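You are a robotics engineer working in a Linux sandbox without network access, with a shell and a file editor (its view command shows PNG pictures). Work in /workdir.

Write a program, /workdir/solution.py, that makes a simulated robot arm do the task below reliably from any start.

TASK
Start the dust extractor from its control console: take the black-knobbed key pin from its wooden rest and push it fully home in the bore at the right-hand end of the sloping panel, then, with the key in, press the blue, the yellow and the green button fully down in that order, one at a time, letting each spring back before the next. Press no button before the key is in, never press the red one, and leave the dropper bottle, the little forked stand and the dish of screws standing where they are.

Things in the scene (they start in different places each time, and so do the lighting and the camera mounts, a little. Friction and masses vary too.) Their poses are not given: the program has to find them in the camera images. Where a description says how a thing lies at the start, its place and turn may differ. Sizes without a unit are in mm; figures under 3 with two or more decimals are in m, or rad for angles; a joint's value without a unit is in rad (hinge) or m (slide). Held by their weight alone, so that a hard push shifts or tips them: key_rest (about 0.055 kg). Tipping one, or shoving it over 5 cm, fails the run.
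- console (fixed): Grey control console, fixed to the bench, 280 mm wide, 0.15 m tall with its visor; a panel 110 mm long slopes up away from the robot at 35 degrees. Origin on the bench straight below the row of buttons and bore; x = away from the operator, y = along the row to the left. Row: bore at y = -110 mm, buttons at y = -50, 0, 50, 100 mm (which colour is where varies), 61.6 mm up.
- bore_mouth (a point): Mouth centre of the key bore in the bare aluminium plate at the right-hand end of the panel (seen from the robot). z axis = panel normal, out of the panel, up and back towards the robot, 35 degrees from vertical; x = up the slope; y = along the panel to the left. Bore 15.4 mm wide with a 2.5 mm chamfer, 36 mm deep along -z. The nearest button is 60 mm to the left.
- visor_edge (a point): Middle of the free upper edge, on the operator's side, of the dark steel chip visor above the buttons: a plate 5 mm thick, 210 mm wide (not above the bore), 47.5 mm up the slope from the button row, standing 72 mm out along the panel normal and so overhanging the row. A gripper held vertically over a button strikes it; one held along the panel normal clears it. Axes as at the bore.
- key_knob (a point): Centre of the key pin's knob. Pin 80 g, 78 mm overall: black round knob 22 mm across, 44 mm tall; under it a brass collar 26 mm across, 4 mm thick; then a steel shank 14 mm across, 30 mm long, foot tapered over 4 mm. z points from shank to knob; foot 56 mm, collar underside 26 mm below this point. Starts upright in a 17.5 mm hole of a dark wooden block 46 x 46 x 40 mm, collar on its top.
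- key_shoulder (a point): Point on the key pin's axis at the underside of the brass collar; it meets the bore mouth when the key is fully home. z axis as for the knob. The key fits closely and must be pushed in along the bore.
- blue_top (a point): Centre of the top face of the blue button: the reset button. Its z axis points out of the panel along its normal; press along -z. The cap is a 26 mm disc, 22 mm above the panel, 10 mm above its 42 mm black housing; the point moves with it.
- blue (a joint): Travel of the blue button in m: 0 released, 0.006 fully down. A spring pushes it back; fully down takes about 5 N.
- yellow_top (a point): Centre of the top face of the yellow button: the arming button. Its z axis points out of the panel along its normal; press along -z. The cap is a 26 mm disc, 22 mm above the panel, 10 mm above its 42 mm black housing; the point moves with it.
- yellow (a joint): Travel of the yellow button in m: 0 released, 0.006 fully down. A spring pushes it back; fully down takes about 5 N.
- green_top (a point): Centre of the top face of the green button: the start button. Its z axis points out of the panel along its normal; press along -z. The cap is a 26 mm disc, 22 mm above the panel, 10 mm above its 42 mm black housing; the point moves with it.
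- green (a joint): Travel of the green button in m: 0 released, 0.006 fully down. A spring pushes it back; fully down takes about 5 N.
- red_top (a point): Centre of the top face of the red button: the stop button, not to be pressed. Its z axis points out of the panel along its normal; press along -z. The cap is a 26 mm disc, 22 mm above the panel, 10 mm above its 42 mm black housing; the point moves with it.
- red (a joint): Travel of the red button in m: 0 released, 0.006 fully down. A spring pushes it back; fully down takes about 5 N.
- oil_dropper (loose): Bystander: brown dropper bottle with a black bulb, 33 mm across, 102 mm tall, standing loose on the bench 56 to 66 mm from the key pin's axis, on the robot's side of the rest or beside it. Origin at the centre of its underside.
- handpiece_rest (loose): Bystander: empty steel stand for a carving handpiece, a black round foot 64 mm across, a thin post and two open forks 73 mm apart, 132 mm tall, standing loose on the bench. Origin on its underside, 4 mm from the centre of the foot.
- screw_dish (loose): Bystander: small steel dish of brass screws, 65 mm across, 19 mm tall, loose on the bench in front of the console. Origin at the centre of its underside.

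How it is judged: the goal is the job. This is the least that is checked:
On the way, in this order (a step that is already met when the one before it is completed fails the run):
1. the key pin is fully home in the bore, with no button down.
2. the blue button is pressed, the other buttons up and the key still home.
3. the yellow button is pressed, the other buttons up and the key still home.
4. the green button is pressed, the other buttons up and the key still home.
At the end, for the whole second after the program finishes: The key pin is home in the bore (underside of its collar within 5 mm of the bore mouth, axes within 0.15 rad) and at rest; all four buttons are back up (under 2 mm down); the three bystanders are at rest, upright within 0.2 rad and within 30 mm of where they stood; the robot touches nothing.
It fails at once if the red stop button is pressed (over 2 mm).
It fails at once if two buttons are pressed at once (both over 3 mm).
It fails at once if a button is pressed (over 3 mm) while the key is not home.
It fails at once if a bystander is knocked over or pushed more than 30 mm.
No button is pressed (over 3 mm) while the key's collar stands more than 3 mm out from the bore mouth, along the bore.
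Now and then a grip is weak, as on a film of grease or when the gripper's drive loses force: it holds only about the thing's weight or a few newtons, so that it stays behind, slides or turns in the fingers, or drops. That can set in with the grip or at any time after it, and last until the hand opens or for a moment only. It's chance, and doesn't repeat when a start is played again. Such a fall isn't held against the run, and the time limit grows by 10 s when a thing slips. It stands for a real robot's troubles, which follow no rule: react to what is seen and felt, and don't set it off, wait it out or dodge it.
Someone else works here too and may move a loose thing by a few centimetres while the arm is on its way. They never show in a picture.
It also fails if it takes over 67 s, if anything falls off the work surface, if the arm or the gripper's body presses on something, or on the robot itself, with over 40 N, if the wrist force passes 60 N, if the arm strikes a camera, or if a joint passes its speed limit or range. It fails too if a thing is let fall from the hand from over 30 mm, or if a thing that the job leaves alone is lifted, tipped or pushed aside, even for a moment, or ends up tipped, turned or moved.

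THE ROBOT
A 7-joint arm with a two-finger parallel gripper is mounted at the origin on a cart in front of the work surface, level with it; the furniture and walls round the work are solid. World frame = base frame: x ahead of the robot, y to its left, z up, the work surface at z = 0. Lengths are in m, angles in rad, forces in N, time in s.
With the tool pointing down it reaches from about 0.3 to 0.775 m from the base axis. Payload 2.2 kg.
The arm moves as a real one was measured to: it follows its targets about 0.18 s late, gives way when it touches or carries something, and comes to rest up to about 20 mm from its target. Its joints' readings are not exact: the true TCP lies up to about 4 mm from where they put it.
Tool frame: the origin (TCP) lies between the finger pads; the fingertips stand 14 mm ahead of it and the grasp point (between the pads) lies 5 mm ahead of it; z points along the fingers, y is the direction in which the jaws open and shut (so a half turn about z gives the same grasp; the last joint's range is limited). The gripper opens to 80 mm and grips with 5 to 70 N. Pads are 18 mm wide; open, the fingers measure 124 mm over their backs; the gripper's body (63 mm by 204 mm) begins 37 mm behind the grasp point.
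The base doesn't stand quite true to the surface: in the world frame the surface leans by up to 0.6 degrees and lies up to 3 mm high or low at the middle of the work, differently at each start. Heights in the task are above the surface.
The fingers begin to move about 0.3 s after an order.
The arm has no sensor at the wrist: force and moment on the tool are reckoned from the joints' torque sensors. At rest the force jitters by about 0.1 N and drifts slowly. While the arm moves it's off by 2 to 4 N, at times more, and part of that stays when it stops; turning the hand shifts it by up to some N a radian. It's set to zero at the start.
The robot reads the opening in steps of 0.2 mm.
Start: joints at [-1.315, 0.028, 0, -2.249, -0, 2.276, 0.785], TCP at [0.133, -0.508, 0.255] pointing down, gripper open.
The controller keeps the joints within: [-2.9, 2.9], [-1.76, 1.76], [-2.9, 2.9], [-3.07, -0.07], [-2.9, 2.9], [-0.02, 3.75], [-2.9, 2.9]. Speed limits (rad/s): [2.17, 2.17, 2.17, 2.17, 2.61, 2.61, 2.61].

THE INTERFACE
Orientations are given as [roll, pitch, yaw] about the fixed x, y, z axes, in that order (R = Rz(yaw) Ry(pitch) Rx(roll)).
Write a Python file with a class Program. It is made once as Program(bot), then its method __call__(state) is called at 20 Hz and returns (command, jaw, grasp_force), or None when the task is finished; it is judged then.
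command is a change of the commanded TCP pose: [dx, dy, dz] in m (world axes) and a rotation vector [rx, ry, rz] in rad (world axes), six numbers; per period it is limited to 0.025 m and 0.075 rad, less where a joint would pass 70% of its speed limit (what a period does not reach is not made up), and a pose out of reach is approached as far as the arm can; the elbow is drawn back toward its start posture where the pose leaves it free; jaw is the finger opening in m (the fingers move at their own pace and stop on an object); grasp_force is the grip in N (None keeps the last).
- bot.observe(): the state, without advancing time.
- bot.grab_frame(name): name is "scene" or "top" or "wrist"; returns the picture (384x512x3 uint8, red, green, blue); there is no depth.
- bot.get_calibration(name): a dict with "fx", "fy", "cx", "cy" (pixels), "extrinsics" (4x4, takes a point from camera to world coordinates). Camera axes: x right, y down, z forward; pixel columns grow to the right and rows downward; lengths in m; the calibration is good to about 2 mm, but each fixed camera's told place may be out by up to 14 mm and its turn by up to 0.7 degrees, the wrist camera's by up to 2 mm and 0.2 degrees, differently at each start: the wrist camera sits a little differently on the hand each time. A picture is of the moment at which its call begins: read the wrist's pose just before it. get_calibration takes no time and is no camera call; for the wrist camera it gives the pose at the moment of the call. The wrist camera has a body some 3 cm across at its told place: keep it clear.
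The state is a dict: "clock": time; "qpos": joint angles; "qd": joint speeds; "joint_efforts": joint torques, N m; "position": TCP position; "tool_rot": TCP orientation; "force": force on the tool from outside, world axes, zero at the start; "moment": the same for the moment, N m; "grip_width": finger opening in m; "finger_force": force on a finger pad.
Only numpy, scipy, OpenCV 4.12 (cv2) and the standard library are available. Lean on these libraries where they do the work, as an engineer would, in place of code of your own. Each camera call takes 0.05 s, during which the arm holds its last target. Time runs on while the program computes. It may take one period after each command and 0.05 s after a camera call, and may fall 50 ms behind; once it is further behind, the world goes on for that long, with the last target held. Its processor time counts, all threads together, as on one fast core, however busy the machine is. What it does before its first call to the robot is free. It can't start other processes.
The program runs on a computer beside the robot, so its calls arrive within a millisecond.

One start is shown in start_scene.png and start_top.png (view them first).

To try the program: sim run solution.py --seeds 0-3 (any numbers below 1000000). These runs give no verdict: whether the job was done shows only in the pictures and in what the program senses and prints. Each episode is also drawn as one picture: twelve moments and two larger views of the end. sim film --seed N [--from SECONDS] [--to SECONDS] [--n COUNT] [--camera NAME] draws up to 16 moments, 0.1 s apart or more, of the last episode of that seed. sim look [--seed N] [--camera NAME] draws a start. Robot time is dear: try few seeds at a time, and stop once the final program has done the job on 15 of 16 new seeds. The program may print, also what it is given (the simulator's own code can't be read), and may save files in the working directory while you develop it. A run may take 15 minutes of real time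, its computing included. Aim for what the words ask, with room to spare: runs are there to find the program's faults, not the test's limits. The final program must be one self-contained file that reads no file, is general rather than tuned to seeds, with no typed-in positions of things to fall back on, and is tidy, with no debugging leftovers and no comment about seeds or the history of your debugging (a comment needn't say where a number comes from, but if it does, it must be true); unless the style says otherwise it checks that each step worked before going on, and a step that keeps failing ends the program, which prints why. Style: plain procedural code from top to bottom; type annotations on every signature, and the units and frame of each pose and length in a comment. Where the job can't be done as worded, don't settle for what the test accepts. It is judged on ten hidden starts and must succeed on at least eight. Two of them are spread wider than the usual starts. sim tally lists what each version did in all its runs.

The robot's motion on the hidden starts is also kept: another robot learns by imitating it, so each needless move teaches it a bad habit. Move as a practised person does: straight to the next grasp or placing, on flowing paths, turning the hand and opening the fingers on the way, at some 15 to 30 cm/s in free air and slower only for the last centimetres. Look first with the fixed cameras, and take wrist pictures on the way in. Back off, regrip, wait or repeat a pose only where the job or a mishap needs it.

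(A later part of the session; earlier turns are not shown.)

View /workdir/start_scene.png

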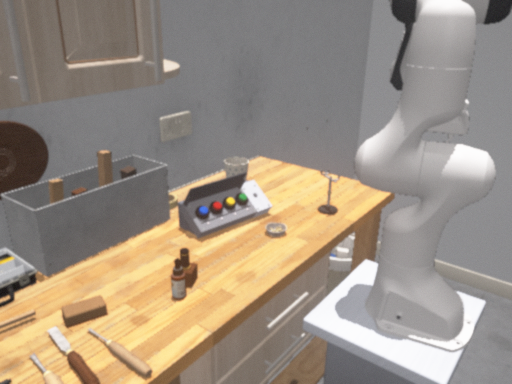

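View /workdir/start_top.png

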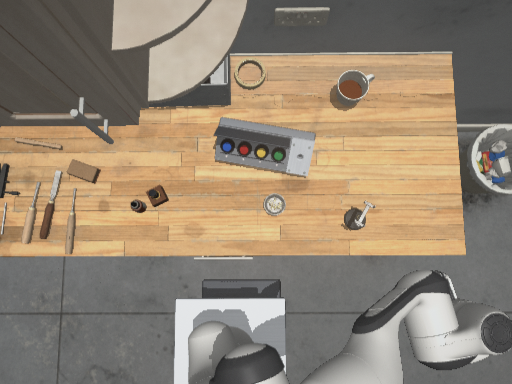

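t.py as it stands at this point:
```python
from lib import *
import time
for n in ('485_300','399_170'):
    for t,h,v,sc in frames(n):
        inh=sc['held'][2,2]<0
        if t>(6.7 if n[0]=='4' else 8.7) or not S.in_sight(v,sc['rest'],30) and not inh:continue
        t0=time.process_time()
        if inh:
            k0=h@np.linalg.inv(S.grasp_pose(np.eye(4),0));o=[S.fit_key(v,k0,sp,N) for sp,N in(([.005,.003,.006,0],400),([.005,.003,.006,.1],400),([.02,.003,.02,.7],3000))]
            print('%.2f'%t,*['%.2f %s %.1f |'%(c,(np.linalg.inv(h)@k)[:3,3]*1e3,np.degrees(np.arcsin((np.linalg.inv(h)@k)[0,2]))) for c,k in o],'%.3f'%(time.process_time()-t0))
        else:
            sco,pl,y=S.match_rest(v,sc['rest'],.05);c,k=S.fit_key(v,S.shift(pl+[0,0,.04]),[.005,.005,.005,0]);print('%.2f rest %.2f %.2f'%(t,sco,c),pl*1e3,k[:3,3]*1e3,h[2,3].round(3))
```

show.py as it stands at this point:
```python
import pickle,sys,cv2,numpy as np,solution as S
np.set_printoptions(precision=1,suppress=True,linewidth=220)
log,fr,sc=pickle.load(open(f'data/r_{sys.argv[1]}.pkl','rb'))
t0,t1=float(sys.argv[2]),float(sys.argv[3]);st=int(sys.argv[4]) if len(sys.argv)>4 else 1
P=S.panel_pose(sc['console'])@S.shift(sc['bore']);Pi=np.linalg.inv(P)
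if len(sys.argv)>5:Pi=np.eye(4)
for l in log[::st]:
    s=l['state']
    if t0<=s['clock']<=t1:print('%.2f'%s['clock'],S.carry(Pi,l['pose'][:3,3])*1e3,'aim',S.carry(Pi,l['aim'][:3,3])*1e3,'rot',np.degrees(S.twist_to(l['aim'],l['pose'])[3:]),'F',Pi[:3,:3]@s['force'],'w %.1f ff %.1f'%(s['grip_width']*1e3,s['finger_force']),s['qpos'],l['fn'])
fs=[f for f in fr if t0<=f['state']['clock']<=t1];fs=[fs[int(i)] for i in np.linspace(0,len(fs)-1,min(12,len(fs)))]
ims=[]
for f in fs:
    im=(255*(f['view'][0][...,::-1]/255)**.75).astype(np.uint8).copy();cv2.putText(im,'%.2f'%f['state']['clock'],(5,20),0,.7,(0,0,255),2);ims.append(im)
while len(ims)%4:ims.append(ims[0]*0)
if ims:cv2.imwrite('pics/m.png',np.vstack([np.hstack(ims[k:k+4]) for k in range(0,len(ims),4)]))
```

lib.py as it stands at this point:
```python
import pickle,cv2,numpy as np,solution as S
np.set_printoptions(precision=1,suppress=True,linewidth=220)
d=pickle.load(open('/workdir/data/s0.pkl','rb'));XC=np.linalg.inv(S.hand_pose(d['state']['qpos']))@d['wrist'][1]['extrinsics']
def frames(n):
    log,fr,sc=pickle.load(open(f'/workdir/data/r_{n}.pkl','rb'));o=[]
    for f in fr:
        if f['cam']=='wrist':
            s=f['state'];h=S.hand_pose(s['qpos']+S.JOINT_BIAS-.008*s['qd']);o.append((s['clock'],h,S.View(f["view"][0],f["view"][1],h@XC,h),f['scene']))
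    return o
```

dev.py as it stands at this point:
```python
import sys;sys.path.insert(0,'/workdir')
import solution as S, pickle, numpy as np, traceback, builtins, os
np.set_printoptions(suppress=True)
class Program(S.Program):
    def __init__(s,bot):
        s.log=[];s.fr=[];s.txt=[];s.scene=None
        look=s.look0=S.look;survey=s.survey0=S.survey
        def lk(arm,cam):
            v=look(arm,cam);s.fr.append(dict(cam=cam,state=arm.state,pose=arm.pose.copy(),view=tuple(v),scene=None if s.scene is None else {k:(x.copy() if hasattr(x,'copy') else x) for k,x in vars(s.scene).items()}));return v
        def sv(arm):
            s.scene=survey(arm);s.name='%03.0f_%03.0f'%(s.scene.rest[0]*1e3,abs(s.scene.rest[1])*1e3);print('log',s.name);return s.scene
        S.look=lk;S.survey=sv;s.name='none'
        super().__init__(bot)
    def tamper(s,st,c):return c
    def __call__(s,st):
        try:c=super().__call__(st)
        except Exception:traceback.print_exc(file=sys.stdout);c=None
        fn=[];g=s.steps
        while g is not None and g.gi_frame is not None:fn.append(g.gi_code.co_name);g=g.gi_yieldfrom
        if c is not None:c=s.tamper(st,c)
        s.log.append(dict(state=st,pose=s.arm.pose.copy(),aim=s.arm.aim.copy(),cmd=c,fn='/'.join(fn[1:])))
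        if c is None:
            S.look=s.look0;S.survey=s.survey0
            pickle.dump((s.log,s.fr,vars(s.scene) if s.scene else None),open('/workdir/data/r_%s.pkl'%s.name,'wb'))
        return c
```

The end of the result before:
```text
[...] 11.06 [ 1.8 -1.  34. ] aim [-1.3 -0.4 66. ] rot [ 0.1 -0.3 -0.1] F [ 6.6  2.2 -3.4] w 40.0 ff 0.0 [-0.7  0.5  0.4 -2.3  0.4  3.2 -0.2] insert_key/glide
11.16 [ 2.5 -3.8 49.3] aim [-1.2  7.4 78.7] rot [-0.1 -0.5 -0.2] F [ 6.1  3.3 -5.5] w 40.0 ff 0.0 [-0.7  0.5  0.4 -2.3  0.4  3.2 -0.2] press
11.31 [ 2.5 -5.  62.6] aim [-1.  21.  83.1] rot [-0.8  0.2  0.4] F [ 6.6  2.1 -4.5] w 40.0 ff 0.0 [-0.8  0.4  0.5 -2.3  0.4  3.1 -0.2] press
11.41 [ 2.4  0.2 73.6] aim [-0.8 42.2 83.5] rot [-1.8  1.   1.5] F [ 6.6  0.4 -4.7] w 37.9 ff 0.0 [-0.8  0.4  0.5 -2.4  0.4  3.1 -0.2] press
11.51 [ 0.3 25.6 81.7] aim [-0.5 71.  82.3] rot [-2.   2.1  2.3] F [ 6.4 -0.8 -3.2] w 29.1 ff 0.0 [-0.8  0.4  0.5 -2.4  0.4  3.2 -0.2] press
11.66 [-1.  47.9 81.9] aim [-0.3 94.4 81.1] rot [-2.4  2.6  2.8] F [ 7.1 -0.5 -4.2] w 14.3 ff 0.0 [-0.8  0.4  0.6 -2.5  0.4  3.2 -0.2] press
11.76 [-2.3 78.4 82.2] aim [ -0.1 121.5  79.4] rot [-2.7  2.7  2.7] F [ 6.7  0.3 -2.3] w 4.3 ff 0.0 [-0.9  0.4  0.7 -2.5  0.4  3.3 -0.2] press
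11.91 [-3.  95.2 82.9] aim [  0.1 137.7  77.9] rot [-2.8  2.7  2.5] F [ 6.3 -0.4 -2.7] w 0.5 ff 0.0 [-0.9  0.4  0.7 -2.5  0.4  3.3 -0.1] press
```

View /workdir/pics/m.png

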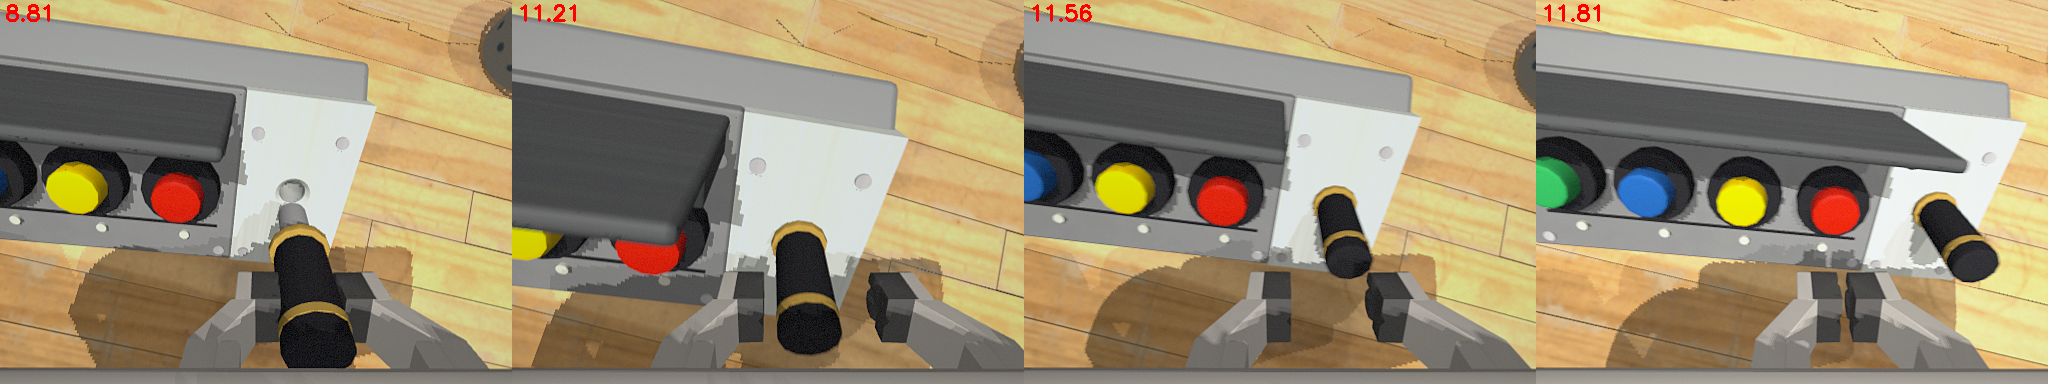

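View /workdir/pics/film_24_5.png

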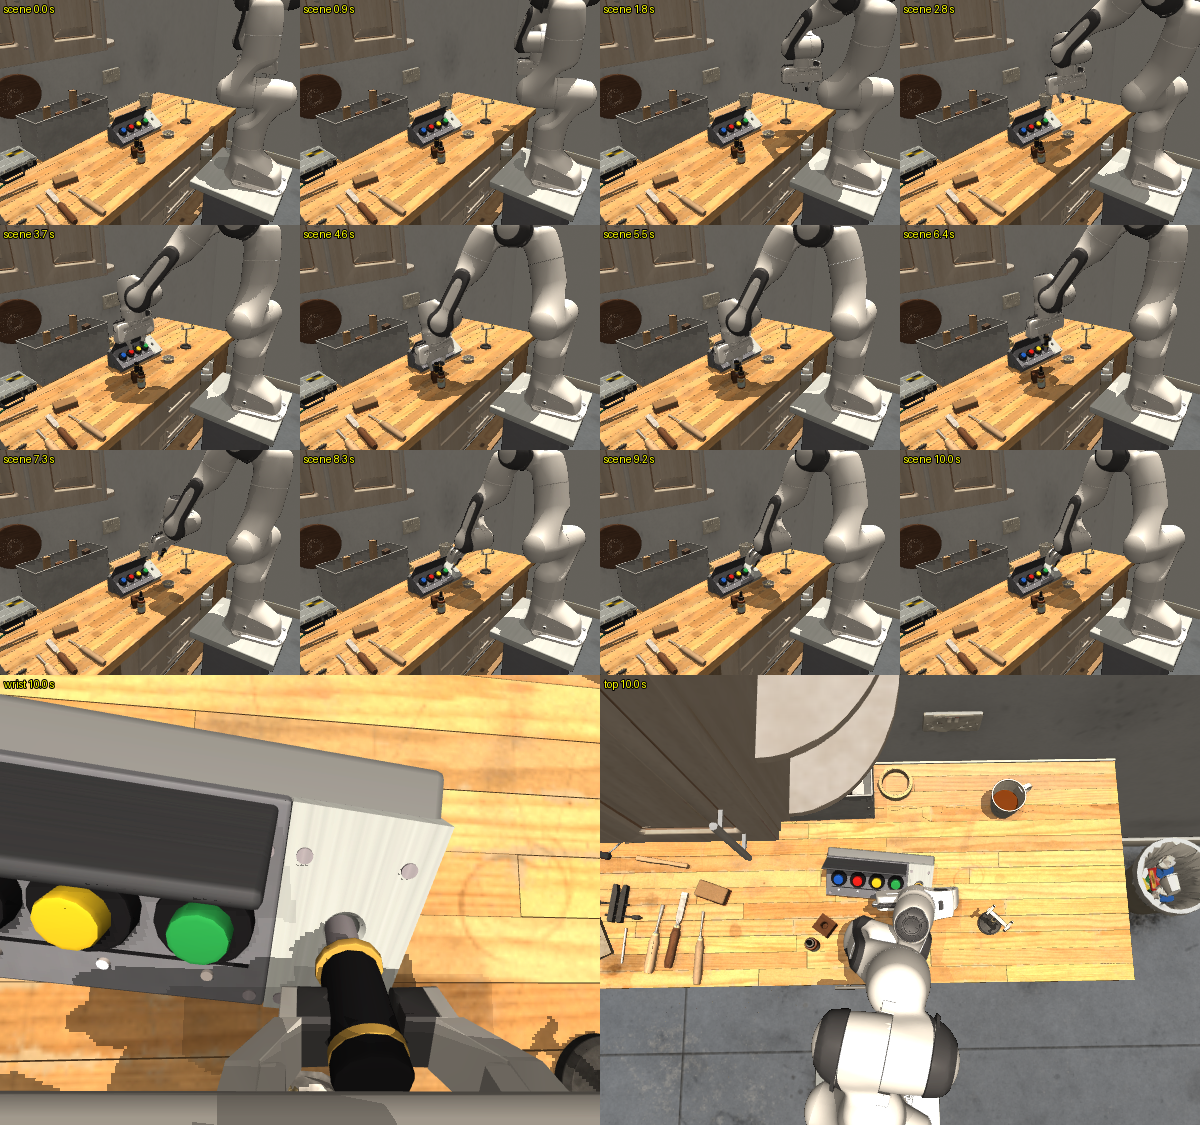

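```bash
cd /workdir; cat > t.py <<'E'
from lib import *
ims=[]
for n,t0 in (('483_126',8.81),('483_126',11.56),('483_126',11.81),('430_132',8.02),('485_300',6.41),('399_170',11.7)):
    fr=frames(n);i=int(np.argmin([abs(f[0]-t0) for f in fr]));t,h,v,sc=fr[i];sc=fr[min(i+1,len(fr)-1)][3]
    im=cv2.resize((255*(v.image[...,::-1]/255)**.7).astype(np.uint8),None,fx=4,fy=4,interpolation=cv2.INTER_CUBIC)
    def dr(P,col):
        for p in S.project(v,P):cv2.circle(im,tuple(np.int32(p*4+2)),1,col,-1)
    c=sc['console'];B=S.panel_pose(c)@S.shift(sc['bore'])
    dr(S.carry(B,np.vstack([S.ring(.0102,0),S.ring(.0077,-.0025)])),(0,0,255))
    for y in S.SLOTS_Y:dr(S.carry(S.panel_pose(c,y),np.vstack([S.drum(.013,.012,.022),S.ring(.021,.012)])),(255,255,255))
    k=h@sc['held'] if t<9 else B
    dr(S.carry(k,np.vstack([S.drum(.013,0,.004),S.ring(.011,.004),S.ring(.011,.0408),S.ring(.011,.048)]+[S.ring(.007,-.026)]*(t<9))),(0,255,0))
    u=(S.project(v,B[:3,3])*4).astype(int);ims.append(cv2.getRectSubPix(im,(900,700),(float(u[0]-170),float(u[1]+220))))
cv2.imwrite('pics/m.png',np.vstack([np.hstack(ims[k:k+2]) for k in range(0,6,2)]))
E
python3 t.py
```

View /workdir/pics/m.png

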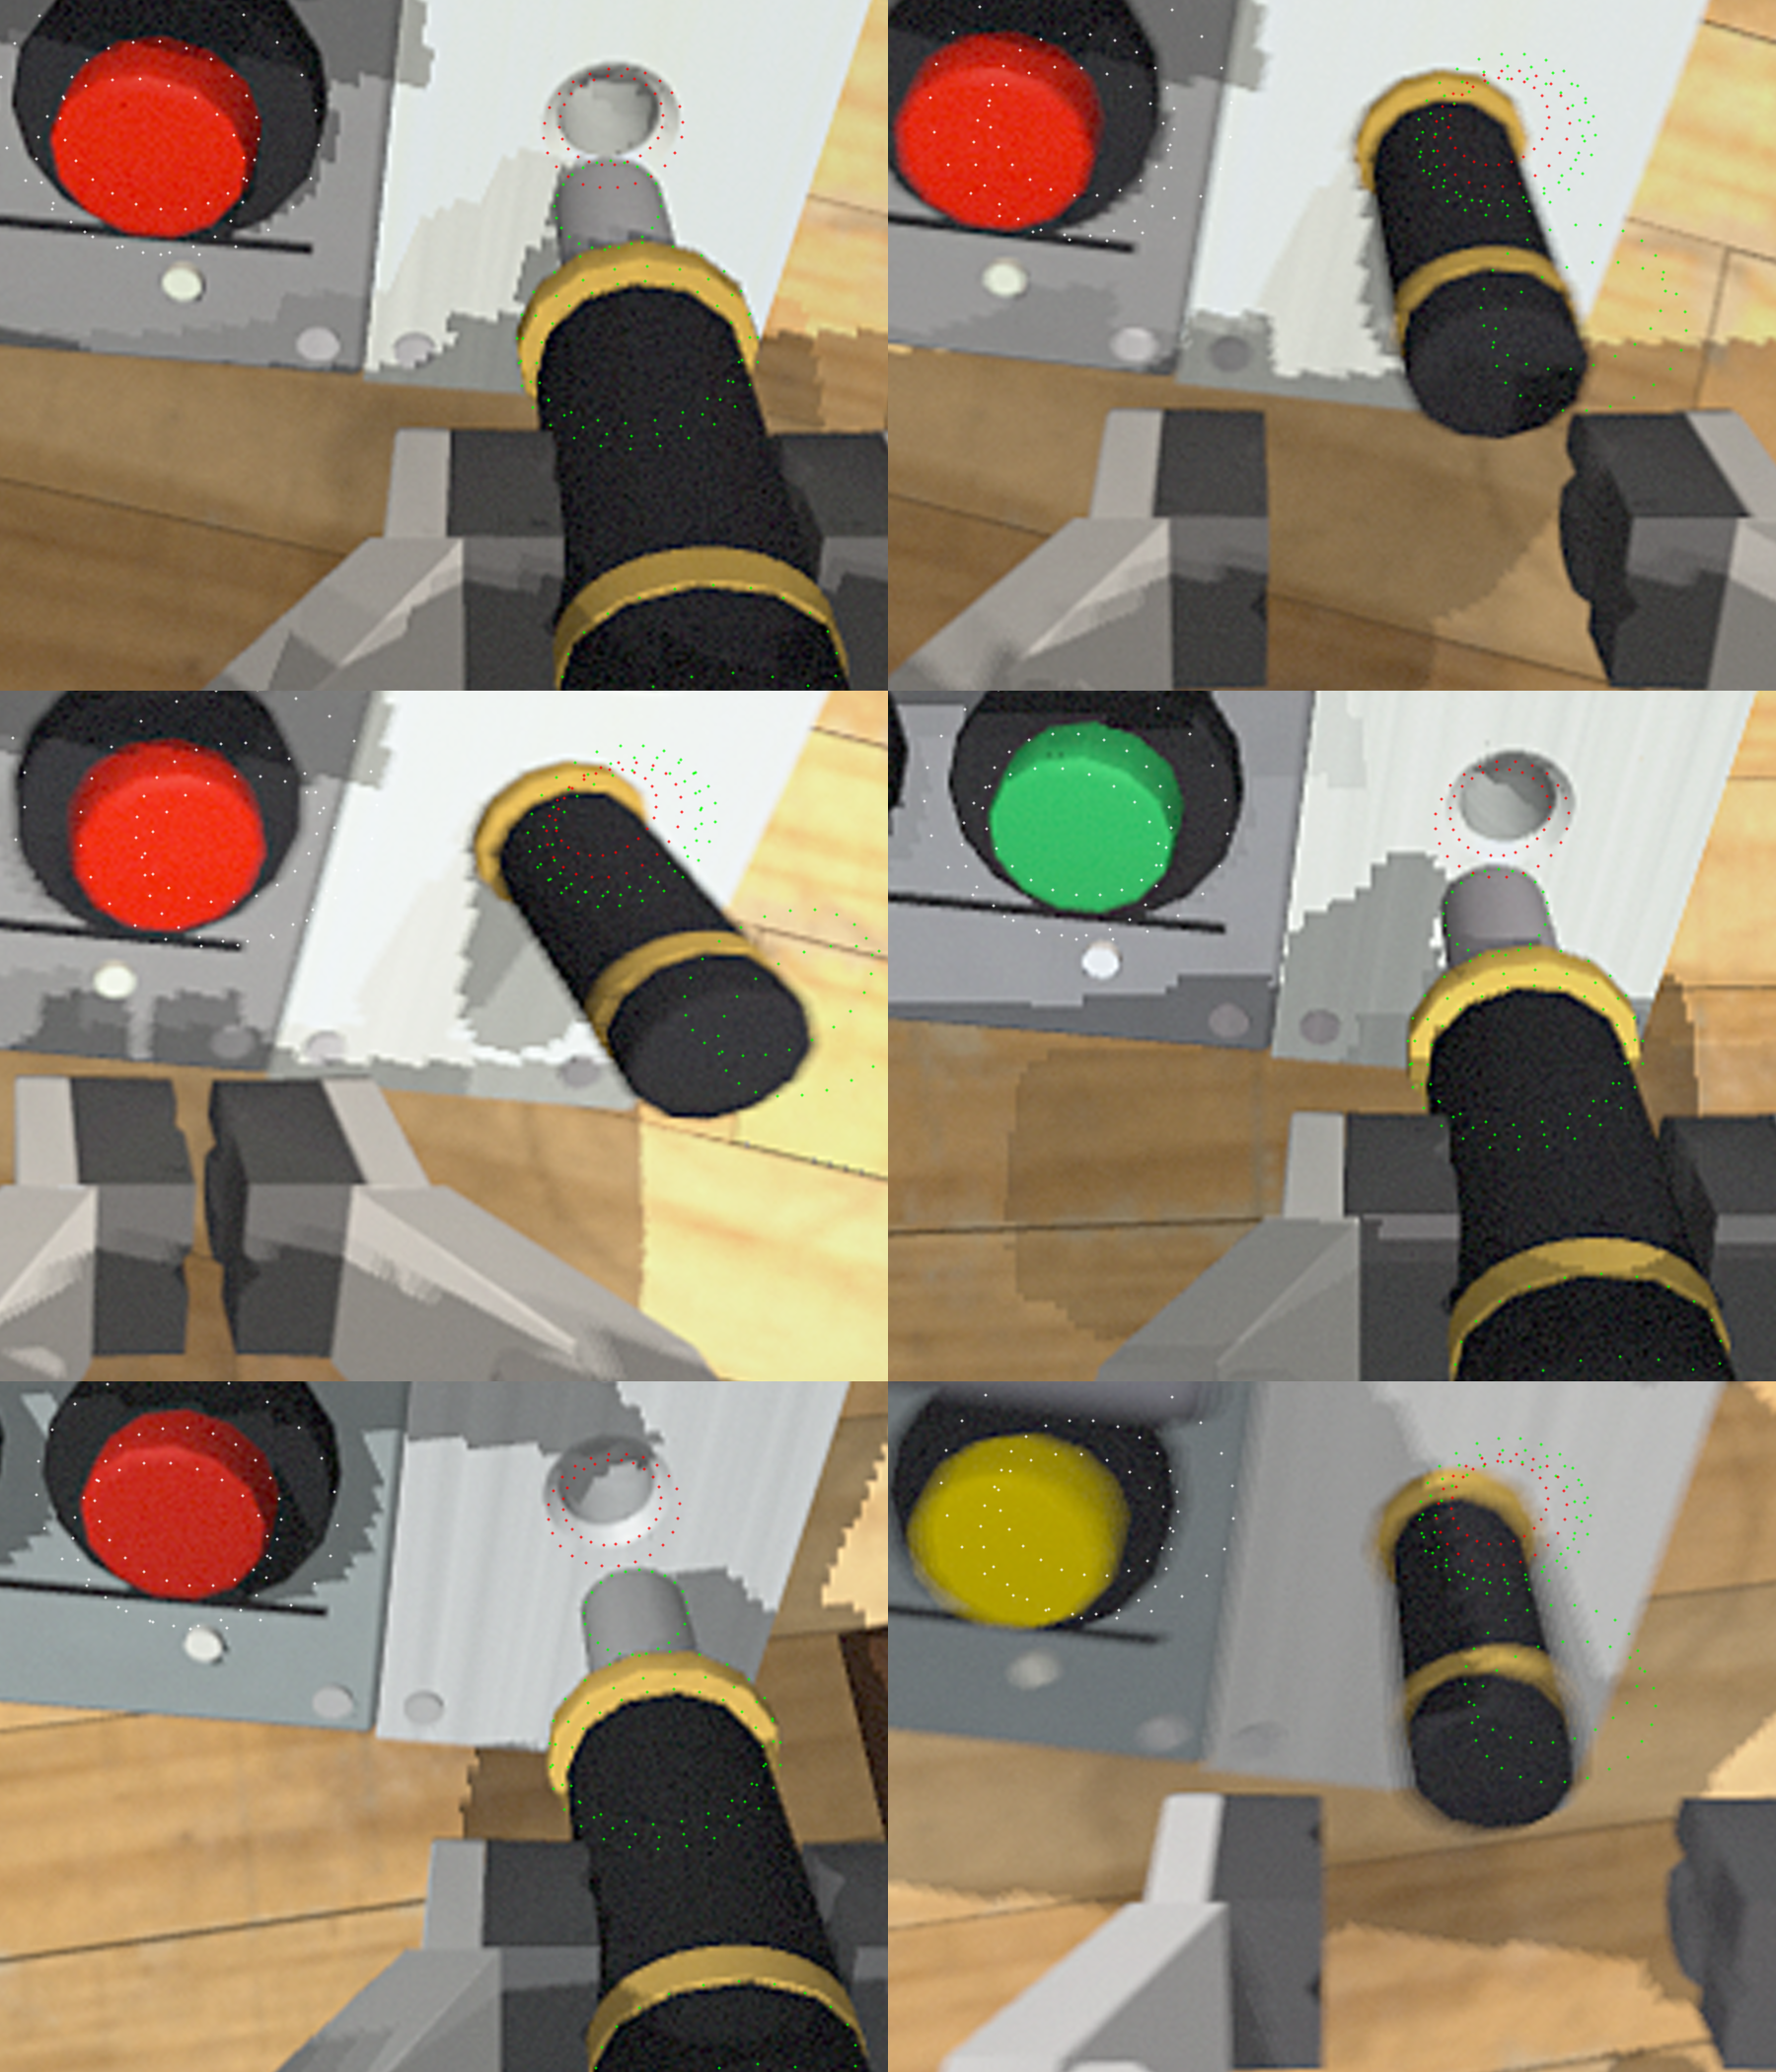

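```bash
cd /workdir; cat > lib.py <<'E'
import pickle,cv2,numpy as np,solution as S
np.set_printoptions(precision=1,suppress=True,linewidth=220)
def frames(n):
    log,fr,sc=pickle.load(open(f'/workdir/data/r_{n}.pkl','rb'))
    return [(f['state']['clock'],f['view'][3],S.View(*f['view']),f['scene']) for f in fr if f['cam']=='wrist']
E
sed -i 's/v=look(arm,cam);s.fr.append(dict(cam=cam,state=arm.state/st=arm.bot.observe();v=look(arm,cam);s.fr.append(dict(cam=cam,state=st/' dev.py; python3 t.py
```

View /workdir/pics/m.png

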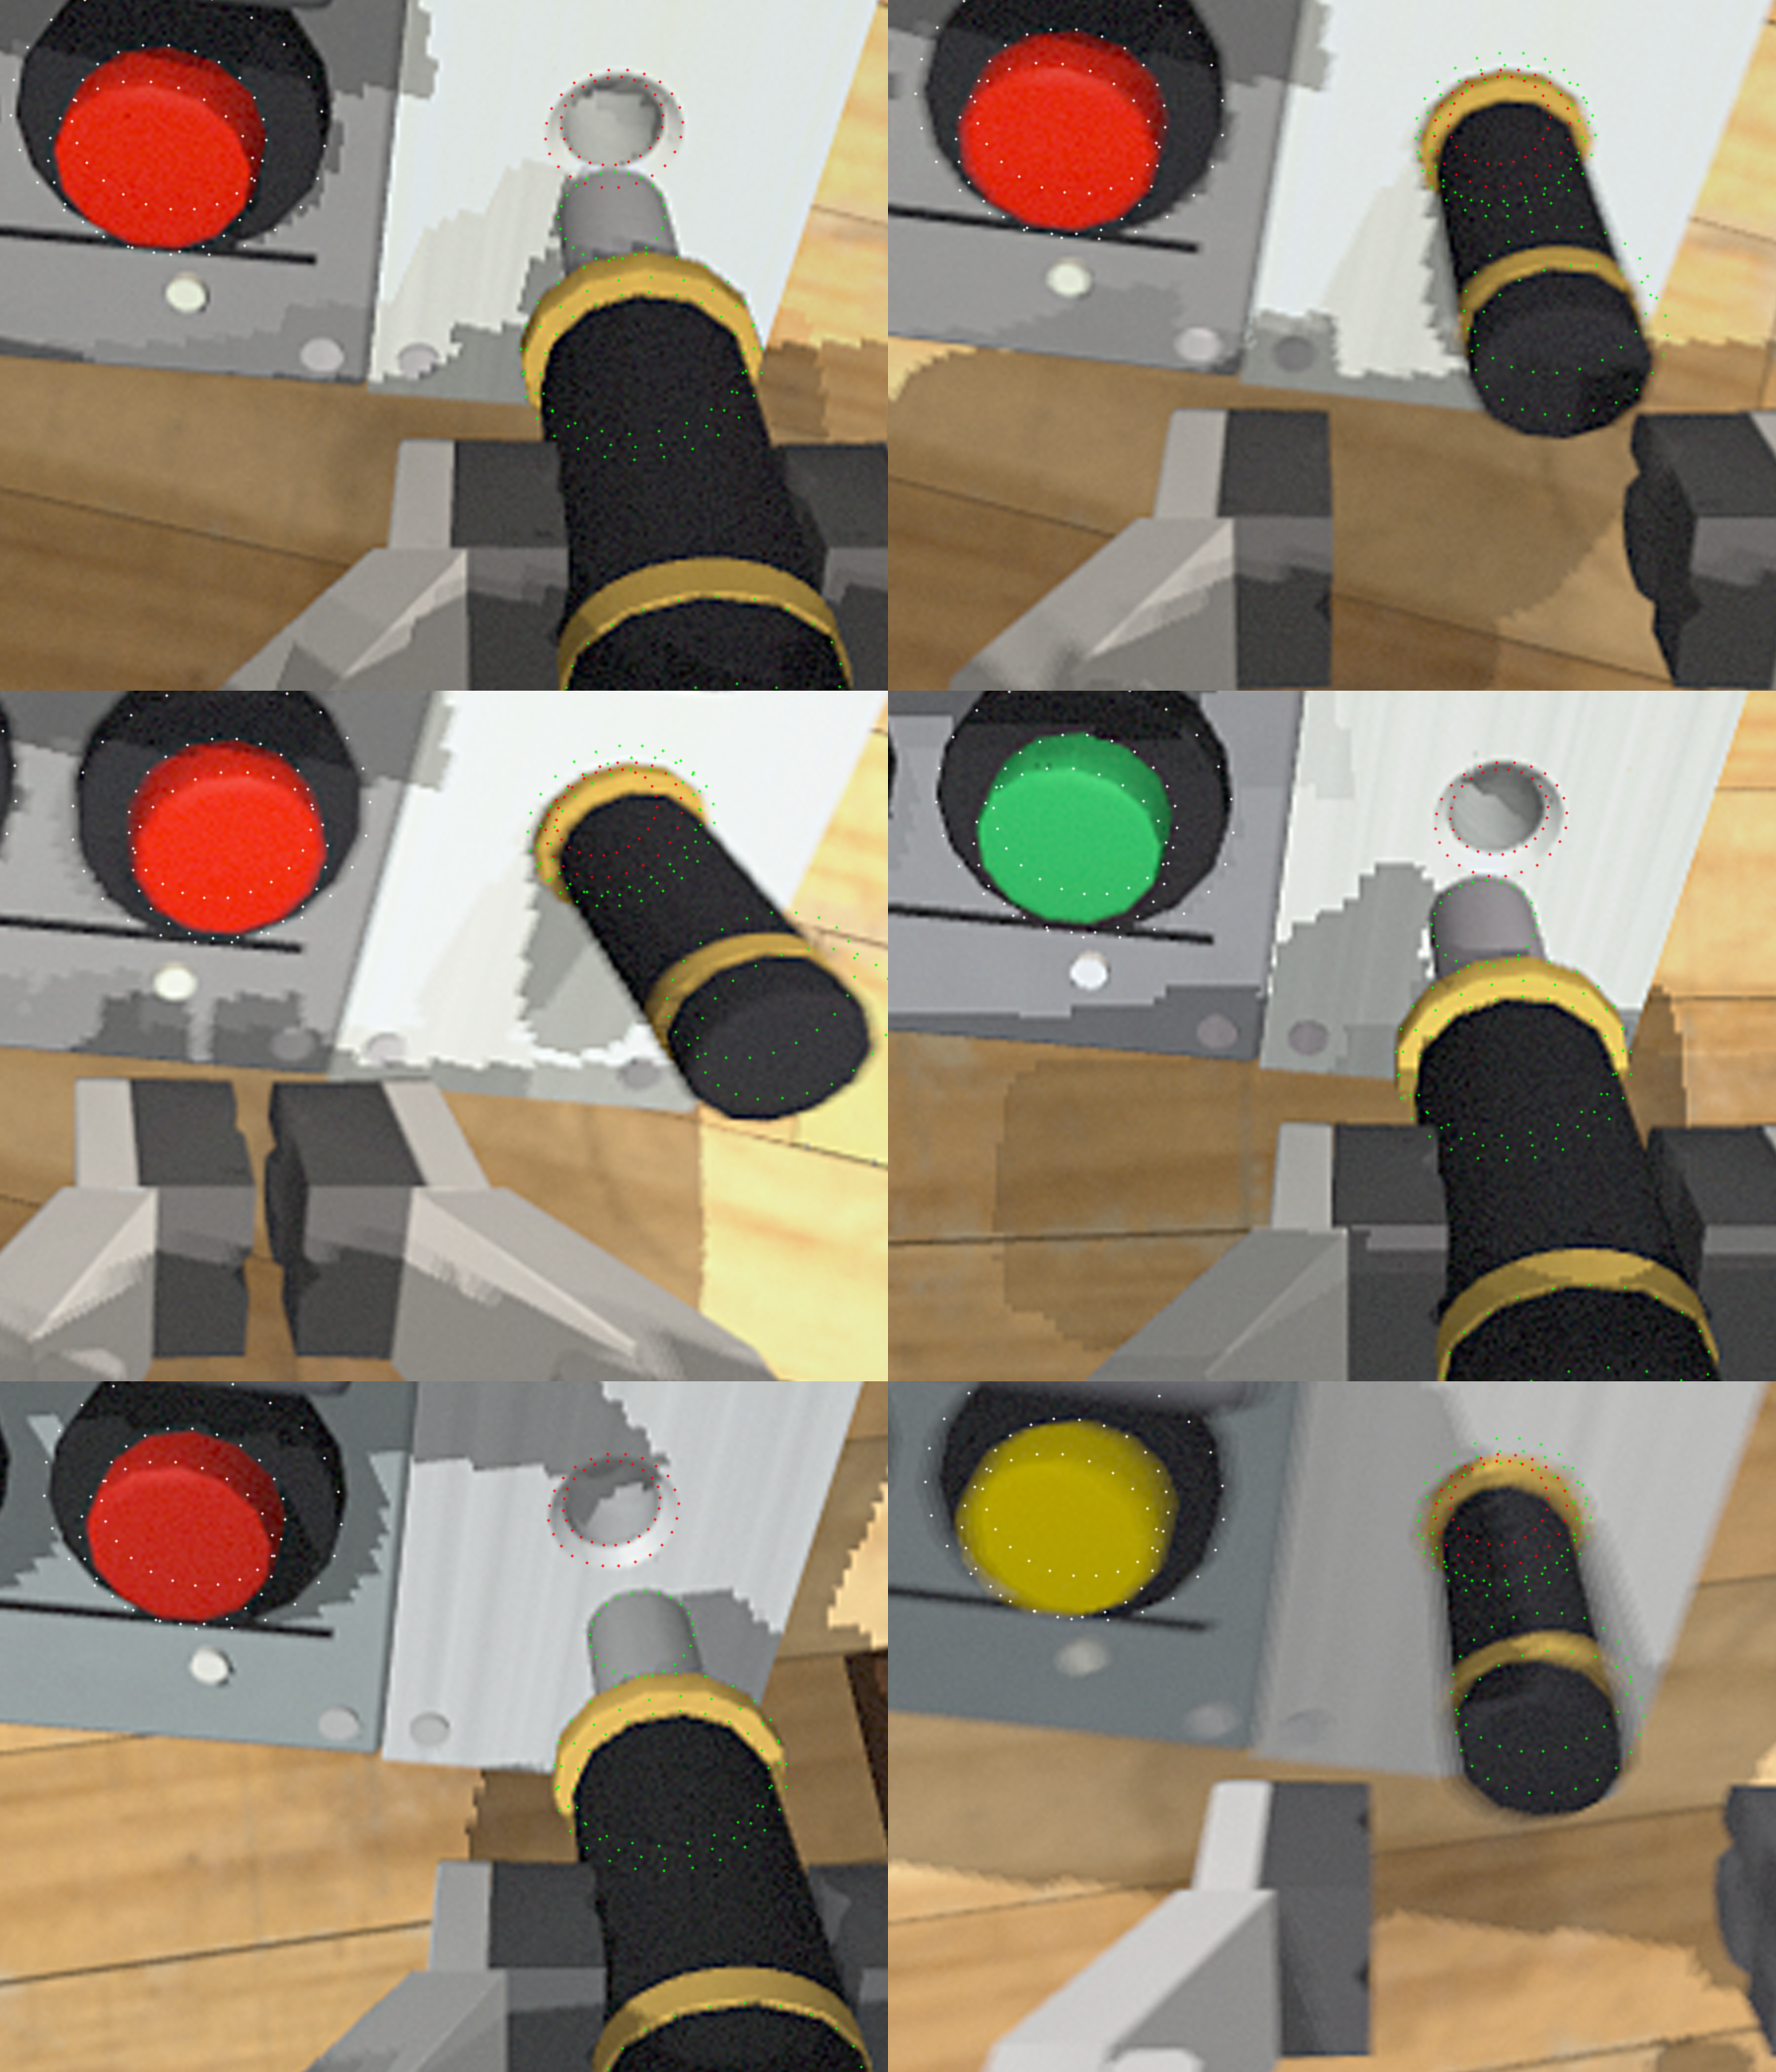

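```bash
cd /workdir; cat > probe.py <<'E'
import sys;sys.path.insert(0,'/workdir')
import dev,solution as S,numpy as np
push0=S.push
def hold(arm,n):
    for _ in range(n):yield S.steer(arm,arm.aim,.04,trim=False)
def push(arm,goal,normal,force,speed):
    yield from push0(arm,goal,normal,force,speed)
    sc=P.scene;arm.velocity*=0
    def snap(tag):
        v=S.look(arm,'wrist');B=S.panel_pose(sc.console)@S.shift(sc.bore);c,k=S.fit_key(v,B,[.005,.005,.008,.08]);c,k=S.fit_key(v,k,[.002,.002,.003,.03]);l=np.linalg.inv(B)@k
        print(tag,'%.2f'%S.now(arm),'tcp',(S.carry(np.linalg.inv(B),arm.pose[:3,3])*1e3).round(1),'F',(B[:3,:3].T@arm.state['force']).round(1),round(c,2),(l[:3,3]*1e3).round(1),np.degrees(l[:2,2]).round(1))
    yield from hold(arm,6);snap('stop');a=arm.aim.copy()
    g=S.shift(-normal*.022)@a
    for _ in range(16):yield S.steer(arm,g,.04,trim=False)
    yield from hold(arm,6);snap('hard')
    g=arm.pose.copy()
    for _ in range(16):yield S.steer(arm,S.shift(-normal*.004)@g,.1,trim=False)
    snap('eased');arm.jaw=.045
    yield from hold(arm,16);snap('open');yield from hold(arm,16);snap('open')
    arm.aim=arm.pose.copy()
    for h in (.02,.045):
        yield from S.glide(arm,S.shift(normal*h)@g,.08,.001);yield from hold(arm,10);snap('up')
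    raise S.TaskFailed('probe')
S.push=push
class Program(dev.Program):
    def __init__(s,b):
        global P;P=s;super().__init__(b)
E
sim run probe.py --seeds 8,11 | grep -v -E "^    (rest|held|caps)"; python3 show.py 483_126 10.2 20 100 >/dev/null
```

View /workdir/pics/m.png

```text
seed 8: ran (17.31 s, 0.16 s of it while the program computed)
  peaks (forces smoothed over 0.04 s; joint_speed as a share of its limit): {'wrist_N': 40.81, 'joint_speed': 0.65}
  printed:
    log 483_126
    grasped 5.2083 -0.4231342226373095 0.021110999999999998 [ 5.4  0.  34.2]
    bore 0.62 [   0.6 -112.4    0. ]
    bore 0.62 [   0.3 -112.4    0. ]
    bore 0.62 [   0.3 -112.4    0. ]
    bore 0.62 [   0.3 -112.4    0. ]
    bore 0.63 [   0.3 -112.7    0. ]
    bore 0.59 [   0.3 -112.7    0. ]
    stop 10.61 tcp [-1.2 -0.7 31. ] F [ 2.   6.5 17.4] 0.77 [-1.9 -1.5 -1.6] [-0.1 -0. ]
    hard 11.76 tcp [-1.2 -0.5 30.7] F [-0.   9.7 34.7] 0.77 [-1.9 -1.4 -2. ] [-0.4  0. ]
    eased 12.61 tcp [-0.7 -0.7 31.8] F [4.2 3.5 0.5] 0.77 [-1.7 -1.5 -0.8] [0.4 0. ]
    open 13.46 tcp [-0.2 -1.4 32.1] F [ 6.4  2.1 -3.1] 0.7 [-2.5 -0.2  1. ] [-3.8  0. ]
    open 14.31 tcp [ 0.1 -2.  32.1] F [ 6.4  2.7 -3.3] 0.7 [-2.5 -0.1  1.2] [-3.5  0. ]
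    up 15.11 tcp [ 1.2 -4.4 44.4] F [ 7.   1.5 -5.5] 0.84 [-3.7 -0.8 -1.3] [-4.9 -0. ]
    up 16.01 tcp [-1.4 -1.5 77.9] F [ 7.8  1.8 -5.2] 0.87 [-4.3 -1.  -2.8] [-4.3  0. ]
    Stopped: probe.
seed 11: ran (17.52 s, 0.17 s of it while the program computed)
  peaks (forces smoothed over 0.04 s; joint_speed as a share of its limit): {'wrist_N': 39.11, 'joint_speed': 0.59}
  printed:
    log 399_170
    grasped 5.3167 -0.2232114194974175 0.021110999999999998 [ 4.2  0.  35.7]
    bore 0.34 [   0.  -112.4    0. ]
    bore 0.41 [   0.3 -112.7    0. ]
    bore 0.43 [   0.3 -112.7    0. ]
    bore 0.44 [   0. -113.    0.]
    stop 10.77 tcp [ 4.9  2.3 36.7] F [-3.1  2.8 21.3] 0.8 [-1.1 -0.6 -0.3] [0.3 0. ]
    hard 11.92 tcp [ 4.7  2.2 36.2] F [-6.8  4.2 42.6] 0.8 [-1.  -0.6 -0.7] [-0.2 -0. ]
    eased 12.77 tcp [ 4.7  2.  36.8] F [-0.8  2.3  9.9] 0.81 [-0.9 -0.9 -0.1] [-0.2 -0. ]
    open 13.62 tcp [ 4.9  2.5 36.8] F [1.3 1.5 3.1] 0.74 [-2.5 -0.4  1.2] [-5.2  0. ]
    open 14.47 tcp [ 5.   2.6 36.8] F [1.2 1.5 3.2] 0.74 [-2.6 -0.4  1.2] [-5.1 -0. ]
    up 15.32 tcp [ 8.9  0.5 51.9] F [2.1 1.9 2. ] 0.83 [-3.4 -0.6 -0.4] [-5.4 -0. ]
    up 16.22 tcp [ 6.1  1.9 83.7] F [2.6 0.4 0.3] 0.86 [-4.  -0.8 -2.2] [-5.3 -0. ]
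    Stopped: probe.
seed 8 drawn, picture: /workdir/pics/film_26_8.png
seed 11 drawn, picture: /workdir/pics/film_26_11.png
2 run
```

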